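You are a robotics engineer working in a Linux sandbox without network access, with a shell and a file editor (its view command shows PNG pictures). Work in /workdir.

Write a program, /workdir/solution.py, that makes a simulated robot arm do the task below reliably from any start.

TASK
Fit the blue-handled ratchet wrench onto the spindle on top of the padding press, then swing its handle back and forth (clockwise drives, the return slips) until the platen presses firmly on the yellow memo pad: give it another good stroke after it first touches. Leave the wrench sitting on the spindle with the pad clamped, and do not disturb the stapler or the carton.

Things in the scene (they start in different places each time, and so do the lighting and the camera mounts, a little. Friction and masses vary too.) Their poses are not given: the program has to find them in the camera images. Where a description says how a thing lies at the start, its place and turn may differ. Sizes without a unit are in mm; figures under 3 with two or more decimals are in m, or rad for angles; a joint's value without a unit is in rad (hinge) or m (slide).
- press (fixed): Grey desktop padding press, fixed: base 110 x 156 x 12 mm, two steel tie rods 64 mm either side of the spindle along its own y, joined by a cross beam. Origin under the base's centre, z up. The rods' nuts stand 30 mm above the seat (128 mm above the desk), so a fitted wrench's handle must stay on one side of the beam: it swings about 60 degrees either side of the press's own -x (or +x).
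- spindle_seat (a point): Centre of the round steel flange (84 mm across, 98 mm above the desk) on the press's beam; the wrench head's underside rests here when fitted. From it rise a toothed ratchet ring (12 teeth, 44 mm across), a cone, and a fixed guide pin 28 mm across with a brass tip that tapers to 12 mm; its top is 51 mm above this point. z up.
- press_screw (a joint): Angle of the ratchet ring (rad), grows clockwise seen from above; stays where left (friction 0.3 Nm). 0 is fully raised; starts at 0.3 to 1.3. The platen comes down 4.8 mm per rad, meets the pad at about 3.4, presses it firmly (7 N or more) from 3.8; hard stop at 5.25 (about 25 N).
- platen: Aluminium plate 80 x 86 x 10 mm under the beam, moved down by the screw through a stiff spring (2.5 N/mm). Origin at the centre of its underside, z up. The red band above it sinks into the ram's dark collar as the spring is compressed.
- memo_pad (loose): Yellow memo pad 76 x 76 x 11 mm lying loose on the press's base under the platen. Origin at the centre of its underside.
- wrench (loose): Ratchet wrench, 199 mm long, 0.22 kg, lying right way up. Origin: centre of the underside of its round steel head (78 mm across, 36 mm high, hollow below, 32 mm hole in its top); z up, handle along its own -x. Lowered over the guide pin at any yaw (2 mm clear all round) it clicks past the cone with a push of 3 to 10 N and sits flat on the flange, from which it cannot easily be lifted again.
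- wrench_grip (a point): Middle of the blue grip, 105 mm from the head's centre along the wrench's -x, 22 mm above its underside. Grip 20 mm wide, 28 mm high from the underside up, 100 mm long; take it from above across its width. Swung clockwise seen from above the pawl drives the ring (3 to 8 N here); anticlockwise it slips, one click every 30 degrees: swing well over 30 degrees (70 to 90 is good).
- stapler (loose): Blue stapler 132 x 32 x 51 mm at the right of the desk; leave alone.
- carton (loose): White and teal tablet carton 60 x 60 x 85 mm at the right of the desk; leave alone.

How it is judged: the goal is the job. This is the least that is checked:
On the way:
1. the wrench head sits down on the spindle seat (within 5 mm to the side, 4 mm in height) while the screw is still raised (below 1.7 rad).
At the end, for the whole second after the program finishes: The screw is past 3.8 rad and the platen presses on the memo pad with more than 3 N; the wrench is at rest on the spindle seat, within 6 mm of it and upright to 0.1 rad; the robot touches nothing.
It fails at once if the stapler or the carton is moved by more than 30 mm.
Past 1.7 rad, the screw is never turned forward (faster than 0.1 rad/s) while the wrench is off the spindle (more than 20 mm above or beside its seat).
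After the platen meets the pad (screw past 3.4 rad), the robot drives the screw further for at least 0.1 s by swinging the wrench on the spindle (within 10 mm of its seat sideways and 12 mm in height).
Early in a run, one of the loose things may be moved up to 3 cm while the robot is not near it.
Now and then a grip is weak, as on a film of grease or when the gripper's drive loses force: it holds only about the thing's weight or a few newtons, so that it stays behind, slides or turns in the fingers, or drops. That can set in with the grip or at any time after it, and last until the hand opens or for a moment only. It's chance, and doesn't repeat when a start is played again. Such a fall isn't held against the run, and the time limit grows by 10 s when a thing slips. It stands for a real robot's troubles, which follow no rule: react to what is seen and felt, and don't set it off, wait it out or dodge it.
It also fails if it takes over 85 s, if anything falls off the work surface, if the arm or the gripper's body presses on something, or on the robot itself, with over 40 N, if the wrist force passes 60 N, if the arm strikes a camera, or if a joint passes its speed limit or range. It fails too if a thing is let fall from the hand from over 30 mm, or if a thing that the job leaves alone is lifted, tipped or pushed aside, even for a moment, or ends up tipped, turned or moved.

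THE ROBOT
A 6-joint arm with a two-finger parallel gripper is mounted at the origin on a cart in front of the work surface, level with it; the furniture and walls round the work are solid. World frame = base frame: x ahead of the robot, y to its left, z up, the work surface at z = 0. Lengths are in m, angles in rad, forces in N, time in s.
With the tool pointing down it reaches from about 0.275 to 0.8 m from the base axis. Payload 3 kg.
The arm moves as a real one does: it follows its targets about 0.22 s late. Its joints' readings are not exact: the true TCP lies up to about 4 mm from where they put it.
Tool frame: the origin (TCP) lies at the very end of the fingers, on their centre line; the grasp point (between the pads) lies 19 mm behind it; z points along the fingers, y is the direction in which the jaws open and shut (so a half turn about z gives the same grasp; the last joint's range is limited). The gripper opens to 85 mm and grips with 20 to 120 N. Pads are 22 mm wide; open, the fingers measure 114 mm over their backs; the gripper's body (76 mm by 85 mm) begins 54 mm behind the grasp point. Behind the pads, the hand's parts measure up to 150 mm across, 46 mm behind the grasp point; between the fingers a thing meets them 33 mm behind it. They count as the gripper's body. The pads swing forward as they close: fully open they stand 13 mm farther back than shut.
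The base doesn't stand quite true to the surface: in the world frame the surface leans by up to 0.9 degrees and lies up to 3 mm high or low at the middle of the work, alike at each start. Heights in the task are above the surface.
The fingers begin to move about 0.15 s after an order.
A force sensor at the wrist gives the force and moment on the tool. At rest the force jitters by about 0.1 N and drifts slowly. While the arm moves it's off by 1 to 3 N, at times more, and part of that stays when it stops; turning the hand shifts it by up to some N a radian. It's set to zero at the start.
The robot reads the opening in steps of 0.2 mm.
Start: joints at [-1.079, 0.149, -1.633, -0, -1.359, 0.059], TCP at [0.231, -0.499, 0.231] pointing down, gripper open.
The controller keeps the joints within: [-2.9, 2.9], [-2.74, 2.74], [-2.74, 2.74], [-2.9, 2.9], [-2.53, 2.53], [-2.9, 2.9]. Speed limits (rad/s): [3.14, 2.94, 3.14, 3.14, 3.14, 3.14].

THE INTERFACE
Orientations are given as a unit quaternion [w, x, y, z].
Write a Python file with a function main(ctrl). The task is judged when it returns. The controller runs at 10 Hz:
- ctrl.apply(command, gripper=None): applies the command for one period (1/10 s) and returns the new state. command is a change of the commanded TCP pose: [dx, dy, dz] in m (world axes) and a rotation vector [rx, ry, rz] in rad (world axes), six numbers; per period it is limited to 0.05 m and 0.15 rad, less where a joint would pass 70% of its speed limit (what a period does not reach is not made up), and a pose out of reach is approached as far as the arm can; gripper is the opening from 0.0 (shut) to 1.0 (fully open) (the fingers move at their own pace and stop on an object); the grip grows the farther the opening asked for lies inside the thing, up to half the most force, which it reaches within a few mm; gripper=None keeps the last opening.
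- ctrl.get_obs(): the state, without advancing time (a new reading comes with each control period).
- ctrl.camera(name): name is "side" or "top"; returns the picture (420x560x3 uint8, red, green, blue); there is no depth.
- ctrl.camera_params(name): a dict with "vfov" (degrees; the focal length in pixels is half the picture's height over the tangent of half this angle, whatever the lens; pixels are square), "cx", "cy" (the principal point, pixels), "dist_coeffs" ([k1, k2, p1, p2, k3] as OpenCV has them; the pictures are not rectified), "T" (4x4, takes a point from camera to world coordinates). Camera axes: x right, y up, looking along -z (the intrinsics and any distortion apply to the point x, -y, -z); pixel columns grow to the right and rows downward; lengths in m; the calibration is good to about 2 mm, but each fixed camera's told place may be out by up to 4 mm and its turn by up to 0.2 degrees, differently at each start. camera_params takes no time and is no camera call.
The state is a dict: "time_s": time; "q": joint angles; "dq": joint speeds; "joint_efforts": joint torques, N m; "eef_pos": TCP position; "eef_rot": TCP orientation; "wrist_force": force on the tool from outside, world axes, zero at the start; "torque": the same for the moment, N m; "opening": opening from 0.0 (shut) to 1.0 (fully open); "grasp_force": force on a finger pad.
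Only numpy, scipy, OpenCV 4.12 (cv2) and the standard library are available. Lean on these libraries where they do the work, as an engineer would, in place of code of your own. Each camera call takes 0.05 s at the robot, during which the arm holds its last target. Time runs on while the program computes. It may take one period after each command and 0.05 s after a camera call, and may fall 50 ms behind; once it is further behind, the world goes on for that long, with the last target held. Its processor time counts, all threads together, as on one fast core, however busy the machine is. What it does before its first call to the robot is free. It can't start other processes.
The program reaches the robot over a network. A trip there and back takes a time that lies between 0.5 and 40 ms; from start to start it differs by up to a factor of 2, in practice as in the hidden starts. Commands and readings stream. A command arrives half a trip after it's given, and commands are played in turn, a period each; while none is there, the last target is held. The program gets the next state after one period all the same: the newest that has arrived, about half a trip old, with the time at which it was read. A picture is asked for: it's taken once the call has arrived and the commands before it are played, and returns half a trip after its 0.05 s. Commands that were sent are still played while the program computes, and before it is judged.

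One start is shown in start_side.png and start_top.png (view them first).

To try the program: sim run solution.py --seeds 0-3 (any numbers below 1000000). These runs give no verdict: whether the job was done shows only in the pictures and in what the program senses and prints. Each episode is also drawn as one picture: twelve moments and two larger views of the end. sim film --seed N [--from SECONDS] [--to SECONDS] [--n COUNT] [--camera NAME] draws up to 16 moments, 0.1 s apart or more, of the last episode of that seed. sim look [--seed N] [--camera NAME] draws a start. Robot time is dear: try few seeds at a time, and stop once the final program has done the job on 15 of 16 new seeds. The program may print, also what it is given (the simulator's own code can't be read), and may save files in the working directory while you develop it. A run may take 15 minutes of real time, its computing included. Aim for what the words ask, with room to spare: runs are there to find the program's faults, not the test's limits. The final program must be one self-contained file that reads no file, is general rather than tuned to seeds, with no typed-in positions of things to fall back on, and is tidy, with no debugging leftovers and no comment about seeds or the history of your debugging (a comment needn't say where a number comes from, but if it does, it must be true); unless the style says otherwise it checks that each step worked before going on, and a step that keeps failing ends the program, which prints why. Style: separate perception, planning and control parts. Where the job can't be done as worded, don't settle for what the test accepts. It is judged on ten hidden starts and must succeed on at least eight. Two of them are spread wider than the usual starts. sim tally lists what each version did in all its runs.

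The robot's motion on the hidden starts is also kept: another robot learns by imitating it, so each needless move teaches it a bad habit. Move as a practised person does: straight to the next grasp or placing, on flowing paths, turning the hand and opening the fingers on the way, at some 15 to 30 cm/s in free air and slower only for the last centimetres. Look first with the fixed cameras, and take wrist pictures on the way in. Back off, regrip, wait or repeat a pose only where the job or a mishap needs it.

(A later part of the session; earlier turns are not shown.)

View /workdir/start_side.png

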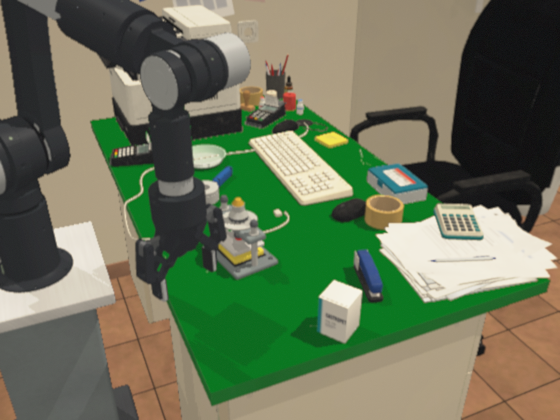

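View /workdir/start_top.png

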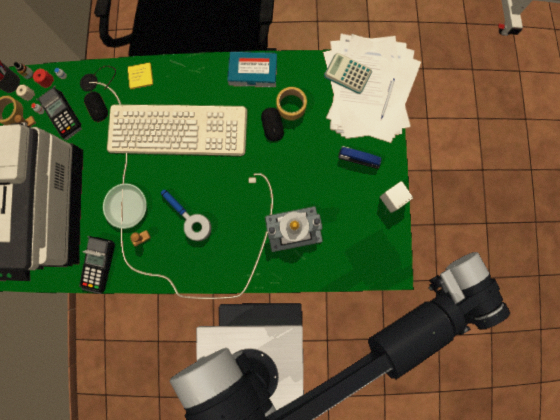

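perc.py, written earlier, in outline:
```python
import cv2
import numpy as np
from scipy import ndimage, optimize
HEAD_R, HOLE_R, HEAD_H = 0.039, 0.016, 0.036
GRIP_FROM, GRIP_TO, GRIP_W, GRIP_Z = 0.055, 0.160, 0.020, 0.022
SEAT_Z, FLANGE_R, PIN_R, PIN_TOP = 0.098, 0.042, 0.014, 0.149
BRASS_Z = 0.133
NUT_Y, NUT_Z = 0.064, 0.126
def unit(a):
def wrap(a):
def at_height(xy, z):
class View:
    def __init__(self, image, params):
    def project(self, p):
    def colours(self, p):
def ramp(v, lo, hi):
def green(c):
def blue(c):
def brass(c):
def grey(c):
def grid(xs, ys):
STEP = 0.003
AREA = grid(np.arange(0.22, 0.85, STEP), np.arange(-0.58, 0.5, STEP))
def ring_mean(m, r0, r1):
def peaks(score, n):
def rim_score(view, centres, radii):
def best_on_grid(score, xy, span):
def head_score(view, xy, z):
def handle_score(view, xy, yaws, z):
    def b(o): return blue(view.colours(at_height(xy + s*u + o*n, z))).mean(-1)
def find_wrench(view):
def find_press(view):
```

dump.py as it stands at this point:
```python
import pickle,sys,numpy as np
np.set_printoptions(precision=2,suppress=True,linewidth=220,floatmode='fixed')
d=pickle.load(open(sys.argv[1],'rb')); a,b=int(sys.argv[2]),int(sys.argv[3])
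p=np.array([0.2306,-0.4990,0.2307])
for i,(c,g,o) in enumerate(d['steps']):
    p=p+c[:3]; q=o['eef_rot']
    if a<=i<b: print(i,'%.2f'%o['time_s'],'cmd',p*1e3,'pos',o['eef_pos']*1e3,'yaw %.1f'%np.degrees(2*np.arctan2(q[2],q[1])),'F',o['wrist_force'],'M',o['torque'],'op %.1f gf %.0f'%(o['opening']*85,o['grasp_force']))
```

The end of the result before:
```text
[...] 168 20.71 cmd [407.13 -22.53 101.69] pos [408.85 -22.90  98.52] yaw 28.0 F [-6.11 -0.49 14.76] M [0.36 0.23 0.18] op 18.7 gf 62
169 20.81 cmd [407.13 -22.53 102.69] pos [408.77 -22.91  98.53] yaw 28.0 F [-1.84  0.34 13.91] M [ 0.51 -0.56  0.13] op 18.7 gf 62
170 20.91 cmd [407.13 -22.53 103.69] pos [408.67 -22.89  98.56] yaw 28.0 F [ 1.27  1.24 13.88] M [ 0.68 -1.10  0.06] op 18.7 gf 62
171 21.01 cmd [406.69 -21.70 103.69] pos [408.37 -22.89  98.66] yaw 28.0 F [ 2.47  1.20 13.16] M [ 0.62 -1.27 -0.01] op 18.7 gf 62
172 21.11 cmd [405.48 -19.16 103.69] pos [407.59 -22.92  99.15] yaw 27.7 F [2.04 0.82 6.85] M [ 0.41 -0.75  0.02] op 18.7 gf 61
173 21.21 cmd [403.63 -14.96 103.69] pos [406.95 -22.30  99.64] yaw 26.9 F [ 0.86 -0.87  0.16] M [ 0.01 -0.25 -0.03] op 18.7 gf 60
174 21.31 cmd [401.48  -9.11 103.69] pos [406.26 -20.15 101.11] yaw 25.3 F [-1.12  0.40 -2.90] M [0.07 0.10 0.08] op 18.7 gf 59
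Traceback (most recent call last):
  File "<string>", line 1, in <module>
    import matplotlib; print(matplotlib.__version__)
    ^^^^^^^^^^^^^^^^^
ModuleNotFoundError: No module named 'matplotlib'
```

```bash
cd /workdir; cat > pics.py <<'E'
from perc import *
import pickle,sys
d=pickle.load(open(sys.argv[1],'rb')); cam=sys.argv[2]; a,b=int(sys.argv[3]),int(sys.argv[4]); K=int(sys.argv[5]) if len(sys.argv)>5 else 3
fix=len(sys.argv)>6
p=find_press(View(d['pics'][0][2],d['params']['top']))[0]
T=[]
for n,i,im,o in d['pics']:
    if n!=cam or not a<=i<b: continue
    v=View(im,d['params'][n]); u=v.project(np.r_[p,.1] if fix else o['eef_pos']).astype(int)+100
    h=180//K
    t=cv2.resize(np.pad(im,((100,100),(100,100),(0,0)))[max(u[1]-h,0):max(u[1]-h,0)+2*h,u[0]-h:u[0]+h,::-1],(360,360),interpolation=cv2.INTER_CUBIC); cv2.putText(t,str(i),(2,14),0,.55,(0,255,255)); T.append(t)
T=T[:25]
while len(T)%5: T.append(T[0]*0)
cv2.imwrite(f'z_{cam}.png',np.vstack([np.hstack(T[i:i+5]) for i in range(0,len(T),5)]))
E
python3 pics.py data/run_24398_78720.pkl side 112 999 4 fix;python3 pics.py data/run_24398_78720.pkl top 0 230 3; python3 dump.py data/run_24398_78720.pkl 171 380 | cut -d' ' -f1,2,8- | sed 's/.*\(^[0-9]*\) .* pos/\1/' 
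```

View /workdir/z_side.png

View /workdir/z_top.png

```text
171 21.01 [408.37 -22.89  98.66] yaw 28.0 F [ 2.47  1.20 13.16] M [ 0.62 -1.27 -0.01] op 18.7 gf 62
172 21.11 [407.59 -22.92  99.15] yaw 27.7 F [2.04 0.82 6.85] M [ 0.41 -0.75  0.02] op 18.7 gf 61
173 21.21 [406.95 -22.30  99.64] yaw 26.9 F [ 0.86 -0.87  0.16] M [ 0.01 -0.25 -0.03] op 18.7 gf 60
174 [406.26 -20.15 101.11] yaw 25.3 F [-1.12  0.40 -2.90] M [0.07 0.10 0.08] op 18.7 gf 59
175 [404.74 -16.51 101.47] yaw 22.7 F [-1.78  1.78 -2.17] M [0.16 0.26 0.15] op 18.7 gf 59
176 [402.72 -11.37 101.39] yaw 19.0 F [-3.03  1.25 -3.27] M [0.22 0.37 0.21] op 18.7 gf 59
177 [400.54  -4.74 101.31] yaw 14.3 F [-3.66  1.74 -2.65] M [0.22 0.50 0.21] op 18.7 gf 59
178 [398.88   3.28 101.30] yaw 8.8 F [-5.46  1.53 -2.88] M [0.38 0.78 0.29] op 18.7 gf 59
179 [397.83  12.42 101.25] yaw 2.6 F [-5.64  3.63 -2.71] M [0.55 0.98 0.37] op 18.7 gf 59
180 [397.44  22.25 101.27] yaw -4.2 F [-2.38  3.14 -0.62] M [0.57 0.41 0.31] op 18.7 gf 59
181 [397.05  32.16 101.31] yaw -11.1 F [ 0.91  6.33 -2.12] M [ 0.90 -0.16  0.56] op 18.7 gf 60
182 [399.26  42.30 101.86] yaw -18.2 F [ 3.02  6.88 -2.18] M [ 1.25 -0.40  0.75] op 18.7 gf 60
183 [402.98  51.94 102.21] yaw -25.1 F [ 3.16  8.82 -3.54] M [ 1.48 -0.46  0.86] op 18.7 gf 60
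184 [407.65  60.69 102.30] yaw -31.7 F [ 3.43 10.56 -2.55] M [ 1.65 -0.45  0.92] op 18.7 gf 60
185 [412.74  68.29 102.31] yaw -37.8 F [ 2.57 10.93 -3.04] M [ 1.83 -0.47  0.98] op 18.7 gf 60
186 [417.85  74.54 102.32] yaw -43.1 F [ 2.86 11.73 -2.11] M [ 1.92 -0.50  0.98] op 18.7 gf 60
187 [422.57  79.43 102.32] yaw -47.6 F [ 2.07 11.33 -1.98] M [ 1.95 -0.56  0.96] op 18.7 gf 60
188 [426.41  83.00 102.28] yaw -51.1 F [ 4.37 11.70 -2.40] M [ 1.94 -0.61  0.93] op 18.7 gf 60
189 [429.11  85.29 102.24] yaw -53.4 F [ 4.33 10.97 -2.89] M [ 1.82 -0.71  0.92] op 18.7 gf 60
190 [430.63  86.53 102.24] yaw -54.7 F [ 4.84 10.66 -2.02] M [ 1.75 -0.80  0.92] op 18.7 gf 60
191 [431.76  87.44 102.31] yaw -55.7 F [ 5.44 10.34 -3.16] M [ 1.79 -0.86  0.96] op 18.7 gf 60
192 [431.75  87.43 102.29] yaw -55.7 F [ 5.56 10.15 -3.04] M [ 1.77 -0.86  0.97] op 18.7 gf 60
193 [431.66  87.34 102.25] yaw -55.1 F [ 2.14  5.52 -2.49] M [ 0.98 -0.34  0.47] op 18.7 gf 60
194 [431.06  87.09 101.95] yaw -53.5 F [ 0.73 -0.74 -3.52] M [-0.01  0.03 -0.07] op 18.7 gf 59
195 [427.68  86.09 101.20] yaw -50.7 F [ 1.17 -0.18 -2.42] M [-0.08 -0.01 -0.04] op 18.7 gf 59
196 [423.55  83.13 101.16] yaw -46.8 F [-1.98 -0.80 -2.48] M [-0.11 -0.02 -0.04] op 18.7 gf 59
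197 [418.99  78.30 101.27] yaw -42.1 F [ 1.26 -0.63 -1.53] M [-0.22  0.02 -0.12] op 18.7 gf 59
198 [414.18  71.93 101.32] yaw -36.6 F [ 0.24 -2.71 -2.62] M [-0.38  0.03 -0.18] op 18.7 gf 59
199 [409.47  64.21 101.31] yaw -30.4 F [-1.44 -4.10 -1.92] M [-0.55  0.35 -0.37] op 18.7 gf 60
200 [404.76  55.17 101.27] yaw -23.7 F [-2.78 -3.23 -3.18] M [-0.63  0.37 -0.40] op 18.7 gf 60
201 [401.07  45.35 101.28] yaw -16.7 F [-4.11 -4.44 -2.32] M [-0.73  0.63 -0.48] op 18.7 gf 60
202 [398.47  35.08 101.24] yaw -9.6 F [-3.91 -5.33 -1.90] M [-0.93  0.79 -0.58] op 18.7 gf 60
203 [397.16  24.77 101.19] yaw -2.6 F [-6.66 -7.05 -3.13] M [-1.13  0.94 -0.65] op 18.7 gf 60
204 [397.17  14.90 101.19] yaw 4.0 F [-6.58 -9.43 -2.63] M [-1.39  0.93 -0.74] op 18.7 gf 60
205 24.58 [397.49   5.85 101.22] yaw 10.0 F [-1.74 -8.03 -1.33] M [-1.29  0.25 -0.69] op 18.7 gf 60
206 24.68 [397.79  -2.24 101.33] yaw 15.4 F [ 5.63 -7.45 -2.26] M [-1.28 -1.10 -0.84] op 18.7 gf 60
207 24.78 [399.43  -8.88 102.12] yaw 19.9 F [ 6.40 -8.64 -2.56] M [-1.34 -1.16 -0.92] op 18.7 gf 60
208 24.88 [401.30 -13.71 102.45] yaw 23.3 F [ 7.55 -7.90 -2.36] M [-1.30 -1.23 -0.92] op 18.7 gf 60
209 24.98 [402.68 -16.96 102.47] yaw 25.6 F [ 6.88 -8.50 -2.38] M [-1.24 -1.20 -0.90] op 18.7 gf 60
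210 25.08 [403.54 -18.72 102.38] yaw 26.9 F [ 7.46 -7.98 -2.75] M [-1.28 -1.27 -0.93] op 18.7 gf 60
211 25.35 [404.14 -19.98 102.41] yaw 27.9 F [ 7.31 -8.67 -2.49] M [-1.35 -1.28 -1.01] op 18.7 gf 60
212 25.45 [404.16 -20.00 102.41] yaw 27.9 F [ 7.64 -8.51 -2.49] M [-1.34 -1.27 -1.00] op 18.7 gf 60
213 25.55 [404.06 -19.88 102.37] yaw 27.2 F [ 5.46 -2.43 -2.64] M [-0.32 -0.88 -0.36] op 18.7 gf 60
214 [403.98 -19.35 102.34] yaw 25.5 F [ 0.11 -0.10 -2.82] M [ 0.04 -0.07  0.02] op 18.7 gf 60
215 [403.84 -16.34 102.24] yaw 22.7 F [-0.13  0.39 -1.34] M [ 0.08 -0.11  0.05] op 18.7 gf 60
216 [402.13 -11.36 101.83] yaw 19.0 F [ 0.57 -0.60 -2.22] M [ 0.08 -0.09  0.05] op 18.7 gf 60
217 [400.37  -4.75 101.76] yaw 14.3 F [ 0.65  0.92 -2.27] M [ 0.18 -0.02  0.13] op 18.7 gf 60
218 [398.86   3.31 101.69] yaw 8.8 F [-4.61  0.23 -2.48] M [0.27 0.58 0.21] op 18.7 gf 60
219 [397.90  12.48 101.50] yaw 2.6 F [-4.59  1.56 -2.85] M [0.46 0.86 0.31] op 18.7 gf 60
220 [397.52  22.31 101.50] yaw -4.1 F [-2.35  1.60 -1.77] M [0.43 0.32 0.24] op 18.7 gf 60
221 [397.09  32.21 101.51] yaw -11.1 F [ 1.30  3.15 -2.72] M [ 0.75 -0.19  0.45] op 18.7 gf 60
222 [399.28  42.37 101.99] yaw -18.1 F [ 2.91  5.91 -2.97] M [ 1.13 -0.39  0.69] op 18.7 gf 60
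223 [402.97  52.01 102.30] yaw -25.1 F [ 3.22  8.48 -3.24] M [ 1.35 -0.45  0.79] op 18.7 gf 60
224 [407.39  60.68 102.43] yaw -31.7 F [ 3.89 10.30 -2.31] M [ 1.55 -0.63  0.94] op 18.7 gf 60
225 [412.66  68.31 102.47] yaw -37.8 F [ 3.13  8.82 -3.16] M [ 1.66 -0.56  0.92] op 18.7 gf 60
226 [417.79  74.58 102.50] yaw -43.1 F [ 1.96 10.62 -3.17] M [ 1.77 -0.59  0.96] op 18.7 gf 60
227 [422.49  79.45 102.49] yaw -47.6 F [ 3.87 10.68 -2.68] M [ 1.80 -0.65  0.95] op 18.7 gf 60
228 [426.35  83.00 102.47] yaw -51.0 F [ 4.12 10.02 -2.30] M [ 1.75 -0.70  0.91] op 18.7 gf 60
229 [429.05  85.27 102.42] yaw -53.4 F [ 5.10  9.50 -2.18] M [ 1.65 -0.78  0.90] op 18.7 gf 60
230 [430.58  86.53 102.41] yaw -54.7 F [ 5.40  9.45 -2.78] M [ 1.62 -0.85  0.91] op 18.7 gf 60
231 [431.68  87.42 102.46] yaw -55.7 F [ 5.96 10.00 -2.64] M [ 1.67 -0.90  0.95] op 18.7 gf 61
232 [431.70  87.41 102.47] yaw -55.7 F [ 5.90  9.78 -2.54] M [ 1.65 -0.92  0.94] op 18.7 gf 61
233 [431.65  87.31 102.46] yaw -55.1 F [ 2.12  5.14 -2.34] M [ 0.85 -0.38  0.44] op 18.7 gf 60
234 [431.06  87.08 102.15] yaw -53.4 F [ 0.40 -0.96 -2.88] M [-0.07  0.03 -0.05] op 18.7 gf 60
235 [427.75  86.10 101.47] yaw -50.6 F [ 0.57 -1.27 -2.95] M [-0.05 -0.01 -0.03] op 18.7 gf 60
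236 [423.53  83.08 101.36] yaw -46.8 F [ 1.05 -0.47 -2.02] M [-0.11 -0.02 -0.05] op 18.7 gf 60
237 [418.97  78.24 101.47] yaw -42.1 F [ 0.15 -0.74 -2.06] M [-0.23  0.04 -0.11] op 18.7 gf 60
238 [414.18  71.85 101.51] yaw -36.6 F [-0.76 -2.10 -2.30] M [-0.40  0.02 -0.20] op 18.7 gf 60
239 [409.43  64.10 101.48] yaw -30.4 F [-2.33 -2.77 -2.15] M [-0.56  0.33 -0.39] op 18.7 gf 60
240 [404.71  55.07 101.47] yaw -23.6 F [-3.82 -4.69 -1.42] M [-0.62  0.37 -0.41] op 18.7 gf 60
241 [401.05  45.27 101.50] yaw -16.6 F [-4.48 -5.71 -2.95] M [-0.73  0.61 -0.48] op 18.7 gf 60
242 [398.46  34.97 101.43] yaw -9.6 F [-4.50 -6.26 -3.37] M [-0.93  0.76 -0.58] op 18.7 gf 60
243 [397.16  24.67 101.41] yaw -2.6 F [-6.26 -6.72 -2.16] M [-1.15  0.88 -0.66] op 18.7 gf 60
244 [397.13  14.79 101.41] yaw 4.0 F [ -5.79 -10.61  -3.30] M [-1.37  0.87 -0.73] op 18.7 gf 60
245 28.93 [397.47   5.74 101.44] yaw 10.1 F [-0.57 -7.96 -2.54] M [-1.29  0.17 -0.68] op 18.7 gf 60
246 29.02 [397.75  -2.19 101.52] yaw 15.4 F [ 7.80 -7.67 -1.36] M [-1.42 -1.22 -0.91] op 18.7 gf 60
247 29.12 [399.38  -8.64 102.32] yaw 19.8 F [ 9.42 -9.51 -2.88] M [-1.49 -1.27 -1.02] op 18.7 gf 60
248 29.23 [401.23 -13.50 102.62] yaw 23.3 F [  7.69 -10.81  -2.58] M [-1.50 -1.30 -1.03] op 18.7 gf 60
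249 29.32 [402.66 -16.74 102.61] yaw 25.6 F [ 7.57 -9.63 -1.71] M [-1.46 -1.18 -1.00] op 18.7 gf 60
250 29.43 [403.49 -18.51 102.50] yaw 26.9 F [ 7.32 -9.59 -1.65] M [-1.47 -1.26 -1.04] op 18.7 gf 60
251 29.69 [404.12 -19.75 102.54] yaw 27.9 F [ 7.47 -9.98 -2.68] M [-1.57 -1.25 -1.10] op 18.7 gf 61
252 29.79 [404.12 -19.75 102.52] yaw 27.9 F [ 7.44 -9.81 -2.68] M [-1.54 -1.26 -1.09] op 18.7 gf 61
253 29.89 [404.07 -19.65 102.50] yaw 27.2 F [ 5.85 -3.15 -2.79] M [-0.51 -0.94 -0.45] op 18.7 gf 60
254 [403.96 -19.07 102.45] yaw 25.5 F [ 0.30  0.91 -3.31] M [ 0.07 -0.07  0.05] op 18.7 gf 60
255 [403.77 -16.01 102.30] yaw 22.7 F [ 0.41 -0.17 -2.16] M [ 0.07 -0.10  0.04] op 18.7 gf 60
256 [402.06 -11.03 101.94] yaw 19.0 F [ 0.09 -0.34 -2.31] M [ 0.10 -0.08  0.07] op 18.7 gf 60
257 [400.34  -4.44 101.91] yaw 14.3 F [ 0.99 -0.28 -3.43] M [-0.09  0.01 -0.03] op 18.7 gf 60
258 [398.91   3.61 101.88] yaw 8.8 F [-1.67  1.24 -2.98] M [0.19 0.42 0.15] op 18.7 gf 60
259 [397.95  12.75 101.70] yaw 2.6 F [-4.29  2.55 -2.80] M [0.36 0.70 0.24] op 18.7 gf 60
260 [397.60  22.56 101.73] yaw -4.2 F [ 0.09  0.32 -2.81] M [0.23 0.16 0.13] op 18.7 gf 60
261 [397.09  32.42 101.67] yaw -11.2 F [-0.09  3.81 -2.27] M [ 0.57 -0.20  0.36] op 18.7 gf 60
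262 [399.24  42.55 102.09] yaw -18.2 F [ 1.78  6.88 -1.98] M [ 0.94 -0.41  0.59] op 18.7 gf 60
263 [402.94  52.21 102.40] yaw -25.1 F [ 2.23  7.17 -2.85] M [ 1.15 -0.43  0.70] op 18.7 gf 60
264 [407.33  60.92 102.53] yaw -31.7 F [ 3.47  8.85 -1.67] M [ 1.37 -0.61  0.86] op 18.7 gf 61
265 [412.69  68.51 102.61] yaw -37.8 F [ 4.01  8.05 -2.38] M [ 1.43 -0.60  0.82] op 18.7 gf 60
266 [417.81  74.77 102.63] yaw -43.1 F [ 3.87  9.29 -2.04] M [ 1.50 -0.67  0.86] op 18.7 gf 61
267 [422.55  79.63 102.65] yaw -47.6 F [ 3.92 10.47 -3.29] M [ 1.51 -0.69  0.85] op 18.7 gf 60
268 [426.38  83.17 102.59] yaw -51.1 F [ 4.05  9.23 -2.30] M [ 1.54 -0.74  0.86] op 18.7 gf 60
269 [429.10  85.44 102.56] yaw -53.4 F [ 4.38  8.67 -1.71] M [ 1.43 -0.80  0.84] op 18.7 gf 60
270 [430.62  86.66 102.53] yaw -54.7 F [ 5.15  8.50 -2.19] M [ 1.42 -0.84  0.86] op 18.7 gf 60
271 [431.74  87.55 102.60] yaw -55.7 F [ 5.94  8.78 -2.64] M [ 1.47 -0.94  0.90] op 18.7 gf 61
272 [431.74  87.55 102.59] yaw -55.7 F [ 5.88  8.57 -2.62] M [ 1.46 -0.92  0.89] op 18.7 gf 61
273 [431.66  87.46 102.56] yaw -55.1 F [ 2.18  4.19 -2.09] M [ 0.68 -0.36  0.38] op 18.7 gf 60
274 [431.16  87.25 102.31] yaw -53.4 F [ 0.19 -0.73 -1.60] M [-0.11 -0.01 -0.05] op 18.7 gf 60
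275 [427.92  86.26 101.67] yaw -50.6 F [ 0.70 -0.90 -3.11] M [-0.07 -0.05 -0.03] op 18.7 gf 60
276 [423.71  83.22 101.55] yaw -46.8 F [ 0.12 -1.51 -2.20] M [-0.15 -0.03 -0.06] op 18.7 gf 60
277 [419.08  78.33 101.61] yaw -42.1 F [-1.08 -1.71 -1.34] M [-0.35  0.08 -0.19] op 18.7 gf 60
278 [414.28  71.94 101.65] yaw -36.6 F [-0.46 -3.32 -2.19] M [-0.49  0.09 -0.23] op 18.7 gf 60
279 [409.46  64.17 101.59] yaw -30.4 F [-2.67 -4.89 -3.22] M [-0.63  0.41 -0.44] op 18.7 gf 60
280 [404.77  55.16 101.60] yaw -23.7 F [-1.93 -4.24 -1.87] M [-0.72  0.45 -0.49] op 18.7 gf 60
281 [401.07  45.36 101.62] yaw -16.6 F [-3.56 -6.40 -3.44] M [-0.83  0.68 -0.53] op 18.7 gf 60
282 [398.48  35.07 101.56] yaw -9.6 F [-5.00 -7.08 -3.03] M [-1.02  0.83 -0.65] op 18.7 gf 60
283 [397.17  24.77 101.53] yaw -2.6 F [-6.01 -7.94 -2.16] M [-1.25  0.98 -0.70] op 18.7 gf 60
284 [397.13  14.88 101.51] yaw 4.0 F [-4.55 -8.52 -2.35] M [-1.48  0.97 -0.79] op 18.7 gf 60
285 33.27 [397.48   5.83 101.55] yaw 10.1 F [ 0.52 -7.92 -1.79] M [-1.39  0.22 -0.75] op 18.7 gf 60
286 33.37 [397.76  -2.09 101.66] yaw 15.4 F [  6.63 -10.79  -1.74] M [-1.50 -1.16 -0.96] op 18.7 gf 61
287 33.47 [399.44  -8.54 102.46] yaw 19.8 F [ 7.12 -9.50 -2.81] M [-1.59 -1.15 -1.05] op 18.7 gf 60
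288 33.57 [401.25 -13.42 102.72] yaw 23.3 F [  7.91 -10.61  -2.27] M [-1.60 -1.25 -1.07] op 18.7 gf 61
289 33.67 [402.68 -16.66 102.69] yaw 25.6 F [ 7.07 -9.98 -1.75] M [-1.52 -1.11 -1.02] op 18.7 gf 61
290 33.77 [403.51 -18.44 102.62] yaw 26.9 F [  7.76 -10.10  -2.36] M [-1.56 -1.20 -1.06] op 18.7 gf 61
291 34.04 [404.11 -19.71 102.66] yaw 27.9 F [  7.61 -10.53  -2.32] M [-1.63 -1.24 -1.12] op 18.7 gf 61
292 34.14 [404.09 -19.72 102.64] yaw 27.9 F [  7.42 -10.48  -2.46] M [-1.63 -1.22 -1.11] op 18.7 gf 61
293 34.24 [404.05 -19.60 102.64] yaw 27.2 F [ 5.67 -4.01 -2.67] M [-0.58 -0.96 -0.49] op 18.7 gf 60
294 [403.96 -18.98 102.58] yaw 25.5 F [ 0.44  0.20 -2.91] M [ 0.07 -0.06  0.05] op 18.7 gf 60
295 [403.80 -15.93 102.48] yaw 22.7 F [ 0.10 -0.05 -2.79] M [ 0.06 -0.10  0.05] op 18.7 gf 60
296 [402.12 -10.92 102.13] yaw 19.0 F [-0.54  1.43 -1.87] M [ 0.09 -0.07  0.08] op 18.7 gf 60
297 [400.38  -4.33 102.08] yaw 14.3 F [-0.13 -0.15 -3.14] M [-0.06  0.01 -0.02] op 18.7 gf 60
298 [398.94   3.70 102.06] yaw 8.8 F [-2.41  0.72 -1.37] M [0.15 0.40 0.15] op 18.7 gf 60
299 [397.99  12.86 101.88] yaw 2.6 F [-4.72  2.73 -2.27] M [0.32 0.66 0.22] op 18.7 gf 60
300 [397.65  22.66 101.92] yaw -4.2 F [-1.07  0.72 -2.87] M [0.19 0.10 0.10] op 18.7 gf 60
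301 [397.10  32.49 101.82] yaw -11.2 F [ 1.43  2.61 -3.88] M [ 0.48 -0.15  0.29] op 18.7 gf 60
302 [399.25  42.63 102.26] yaw -18.2 F [ 4.15  2.72 -2.33] M [ 0.86 -0.39  0.56] op 18.7 gf 60
303 [402.95  52.27 102.56] yaw -25.1 F [ 2.78  5.95 -1.63] M [ 1.11 -0.44  0.67] op 18.7 gf 60
304 [407.36  60.96 102.69] yaw -31.7 F [ 4.32  7.96 -0.89] M [ 1.33 -0.59  0.82] op 18.7 gf 61
305 [412.74  68.57 102.79] yaw -37.8 F [ 2.86  6.96 -2.55] M [ 1.34 -0.58  0.80] op 18.7 gf 60
306 [417.85  74.81 102.80] yaw -43.1 F [ 4.06  7.89 -1.83] M [ 1.42 -0.63  0.84] op 18.7 gf 61
307 [422.57  79.68 102.80] yaw -47.6 F [ 4.74  8.58 -2.63] M [ 1.45 -0.69  0.83] op 18.7 gf 61
308 [426.43  83.22 102.77] yaw -51.1 F [ 4.18  9.05 -2.92] M [ 1.47 -0.71  0.82] op 18.7 gf 61
309 [429.16  85.46 102.73] yaw -53.4 F [ 4.81  9.36 -2.51] M [ 1.41 -0.77  0.80] op 18.7 gf 61
310 [430.68  86.68 102.69] yaw -54.7 F [ 5.10  8.57 -1.95] M [ 1.40 -0.83  0.84] op 18.7 gf 61
311 [431.78  87.56 102.72] yaw -55.7 F [ 5.63  8.40 -2.58] M [ 1.47 -0.86  0.86] op 18.7 gf 61
312 [431.80  87.56 102.73] yaw -55.7 F [ 5.72  8.55 -2.42] M [ 1.45 -0.86  0.86] op 18.7 gf 61
313 [431.69  87.46 102.69] yaw -55.1 F [ 1.74  4.19 -2.63] M [ 0.63 -0.33  0.33] op 18.7 gf 60
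314 [431.22  87.27 102.48] yaw -53.4 F [ 1.09 -1.29 -2.36] M [-0.13 -0.02 -0.04] op 18.7 gf 60
315 [428.00  86.29 101.84] yaw -50.6 F [ 0.59  0.02 -3.13] M [-0.05 -0.02 -0.03] op 18.7 gf 60
316 [423.79  83.27 101.72] yaw -46.8 F [ 0.18 -1.62 -3.09] M [-0.18 -0.01 -0.08] op 18.7 gf 60
317 [419.16  78.36 101.78] yaw -42.1 F [-0.64 -2.88 -2.44] M [-0.38  0.08 -0.22] op 18.7 gf 60
318 [414.35  71.96 101.81] yaw -36.6 F [ 0.11 -3.49 -3.55] M [-0.51  0.15 -0.30] op 18.7 gf 60
319 [409.52  64.19 101.73] yaw -30.4 F [-1.12 -4.46 -2.13] M [-0.67  0.46 -0.47] op 18.7 gf 60
320 [404.80  55.18 101.71] yaw -23.6 F [-3.22 -6.06 -2.37] M [-0.76  0.50 -0.51] op 18.7 gf 60
321 [401.10  45.36 101.72] yaw -16.6 F [-4.18 -6.78 -2.42] M [-0.88  0.75 -0.56] op 18.7 gf 60
322 [398.49  35.09 101.65] yaw -9.6 F [-4.81 -7.72 -2.71] M [-1.07  0.91 -0.67] op 18.7 gf 60
323 [397.17  24.77 101.64] yaw -2.6 F [-5.66 -8.25 -2.60] M [-1.28  1.03 -0.74] op 18.7 gf 60
324 [397.16  14.91 101.63] yaw 4.0 F [ -6.11 -10.96  -3.73] M [-1.53  1.02 -0.81] op 18.7 gf 60
325 37.61 [397.53   5.85 101.68] yaw 10.1 F [-1.72 -9.04 -3.88] M [-1.45  0.30 -0.75] op 18.7 gf 60
326 37.71 [397.82  -2.06 101.78] yaw 15.4 F [  7.12 -10.14  -2.29] M [-1.52 -1.13 -0.96] op 18.7 gf 61
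327 37.81 [399.47  -8.53 102.59] yaw 19.8 F [  6.96 -10.06  -2.93] M [-1.62 -1.13 -1.06] op 18.7 gf 61
328 37.91 [401.27 -13.40 102.86] yaw 23.3 F [  7.25 -11.05  -1.77] M [-1.62 -1.20 -1.08] op 18.7 gf 61
329 38.01 [402.73 -16.64 102.83] yaw 25.6 F [ 6.32 -9.47 -1.96] M [-1.56 -1.07 -1.02] op 18.7 gf 61
330 38.11 [403.53 -18.41 102.76] yaw 26.9 F [  6.82 -10.41  -1.95] M [-1.59 -1.17 -1.08] op 18.7 gf 61
331 38.38 [404.12 -19.69 102.79] yaw 27.9 F [  7.64 -10.79  -2.36] M [-1.68 -1.22 -1.14] op 18.7 gf 61
332 38.48 [404.13 -19.68 102.81] yaw 27.9 F [  7.46 -10.46  -2.59] M [-1.66 -1.19 -1.12] op 18.7 gf 61
333 38.58 [404.08 -19.59 102.77] yaw 27.2 F [ 5.28 -3.90 -2.71] M [-0.62 -0.90 -0.49] op 18.7 gf 60
334 [403.99 -18.96 102.73] yaw 25.5 F [ 0.59  0.09 -2.66] M [ 0.08 -0.09  0.04] op 18.7 gf 60
335 [403.84 -15.89 102.64] yaw 22.7 F [ 1.60  0.10 -2.56] M [ 0.05 -0.09  0.05] op 18.7 gf 60
336 [402.15 -10.88 102.29] yaw 19.0 F [-0.58 -0.36 -2.46] M [ 0.10 -0.08  0.06] op 18.7 gf 60
337 [400.41  -4.30 102.23] yaw 14.3 F [ 1.01  0.88 -3.53] M [-0.03  0.01  0.01] op 18.7 gf 60
338 [398.97   3.73 102.20] yaw 8.8 F [-3.17  1.37 -2.75] M [0.16 0.41 0.14] op 18.7 gf 60
339 [398.02  12.87 102.04] yaw 2.6 F [-6.16  2.48 -2.80] M [0.31 0.68 0.21] op 18.7 gf 60
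340 [397.65  22.68 102.06] yaw -4.1 F [-0.73  0.64 -2.66] M [0.16 0.08 0.11] op 18.7 gf 60
341 [397.15  32.52 102.00] yaw -11.1 F [ 0.63  2.50 -1.95] M [ 0.43 -0.21  0.27] op 18.7 gf 60
342 [399.24  42.66 102.41] yaw -18.2 F [ 0.99  4.96 -2.47] M [ 0.84 -0.39  0.53] op 18.7 gf 60
343 [402.92  52.29 102.70] yaw -25.1 F [ 2.39  6.35 -2.43] M [ 1.06 -0.46  0.65] op 18.7 gf 60
344 [407.34  61.00 102.86] yaw -31.7 F [ 4.42  8.39 -1.88] M [ 1.29 -0.61  0.81] op 18.7 gf 61
345 [412.73  68.59 102.94] yaw -37.8 F [ 2.94  6.70 -2.84] M [ 1.28 -0.60  0.77] op 18.7 gf 60
346 [417.86  74.82 102.97] yaw -43.1 F [ 4.56  7.31 -2.13] M [ 1.40 -0.66  0.82] op 18.7 gf 61
347 [422.57  79.70 102.98] yaw -47.6 F [ 3.91  9.10 -2.74] M [ 1.40 -0.71  0.83] op 18.7 gf 61
348 [426.45  83.23 102.96] yaw -51.0 F [ 3.87  8.17 -2.64] M [ 1.41 -0.73  0.81] op 18.7 gf 61
349 [429.15  85.49 102.91] yaw -53.4 F [ 5.18  8.21 -2.09] M [ 1.36 -0.79  0.81] op 18.7 gf 61
350 [430.67  86.71 102.87] yaw -54.7 F [ 5.27  8.54 -1.91] M [ 1.33 -0.84  0.81] op 18.7 gf 61
351 [431.79  87.60 102.93] yaw -55.7 F [ 5.82  8.40 -2.41] M [ 1.40 -0.89  0.85] op 18.7 gf 61
352 [431.74  87.60 102.90] yaw -55.8 F [ 1.33  5.59 -1.43] M [ 0.76 -0.16  0.16] op 20.1 gf 4
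353 [431.66  87.46 102.75] yaw -55.9 F [-0.29 -0.16  0.18] M [-0.01  0.01  0.01] op 34.4 gf 0
354 [432.31  87.67 103.01] yaw -56.0 F [-0.55  0.24  0.20] M [0.01 0.01 0.01] op 49.2 gf 0
355 [433.52  88.02 103.71] yaw -56.0 F [-0.43 -0.08 -0.01] M [ 0.01  0.01 -0.00] op 51.0 gf 0
356 [434.10  88.16 104.02] yaw -56.0 F [-0.33 -0.04  0.00] M [0.02 0.02 0.00] op 51.0 gf 0
357 [434.33  88.24 104.13] yaw -56.0 F [-0.48  0.20  0.06] M [ 0.01  0.02 -0.01] op 51.0 gf 0
358 [434.68  88.32 104.81] yaw -56.0 F [ 0.01 -0.03 -0.55] M [-0.00 -0.02  0.01] op 51.0 gf 0
359 [433.04  87.85 108.81] yaw -56.0 F [ 0.02  0.35 -1.69] M [0.01 0.01 0.01] op 51.0 gf 0
360 [432.91  88.15 122.91] yaw -56.0 F [ 0.94 -0.94 -2.42] M [0.00 0.00 0.00] op 51.0 gf 0
361 [433.97  88.52 143.86] yaw -56.0 F [-0.64 -0.57  0.57] M [0.01 0.00 0.00] op 51.0 gf 0
362 [434.69  88.69 166.00] yaw -56.0 F [-0.85 -0.60 -0.69] M [ 0.02  0.02 -0.01] op 51.0 gf 0
```

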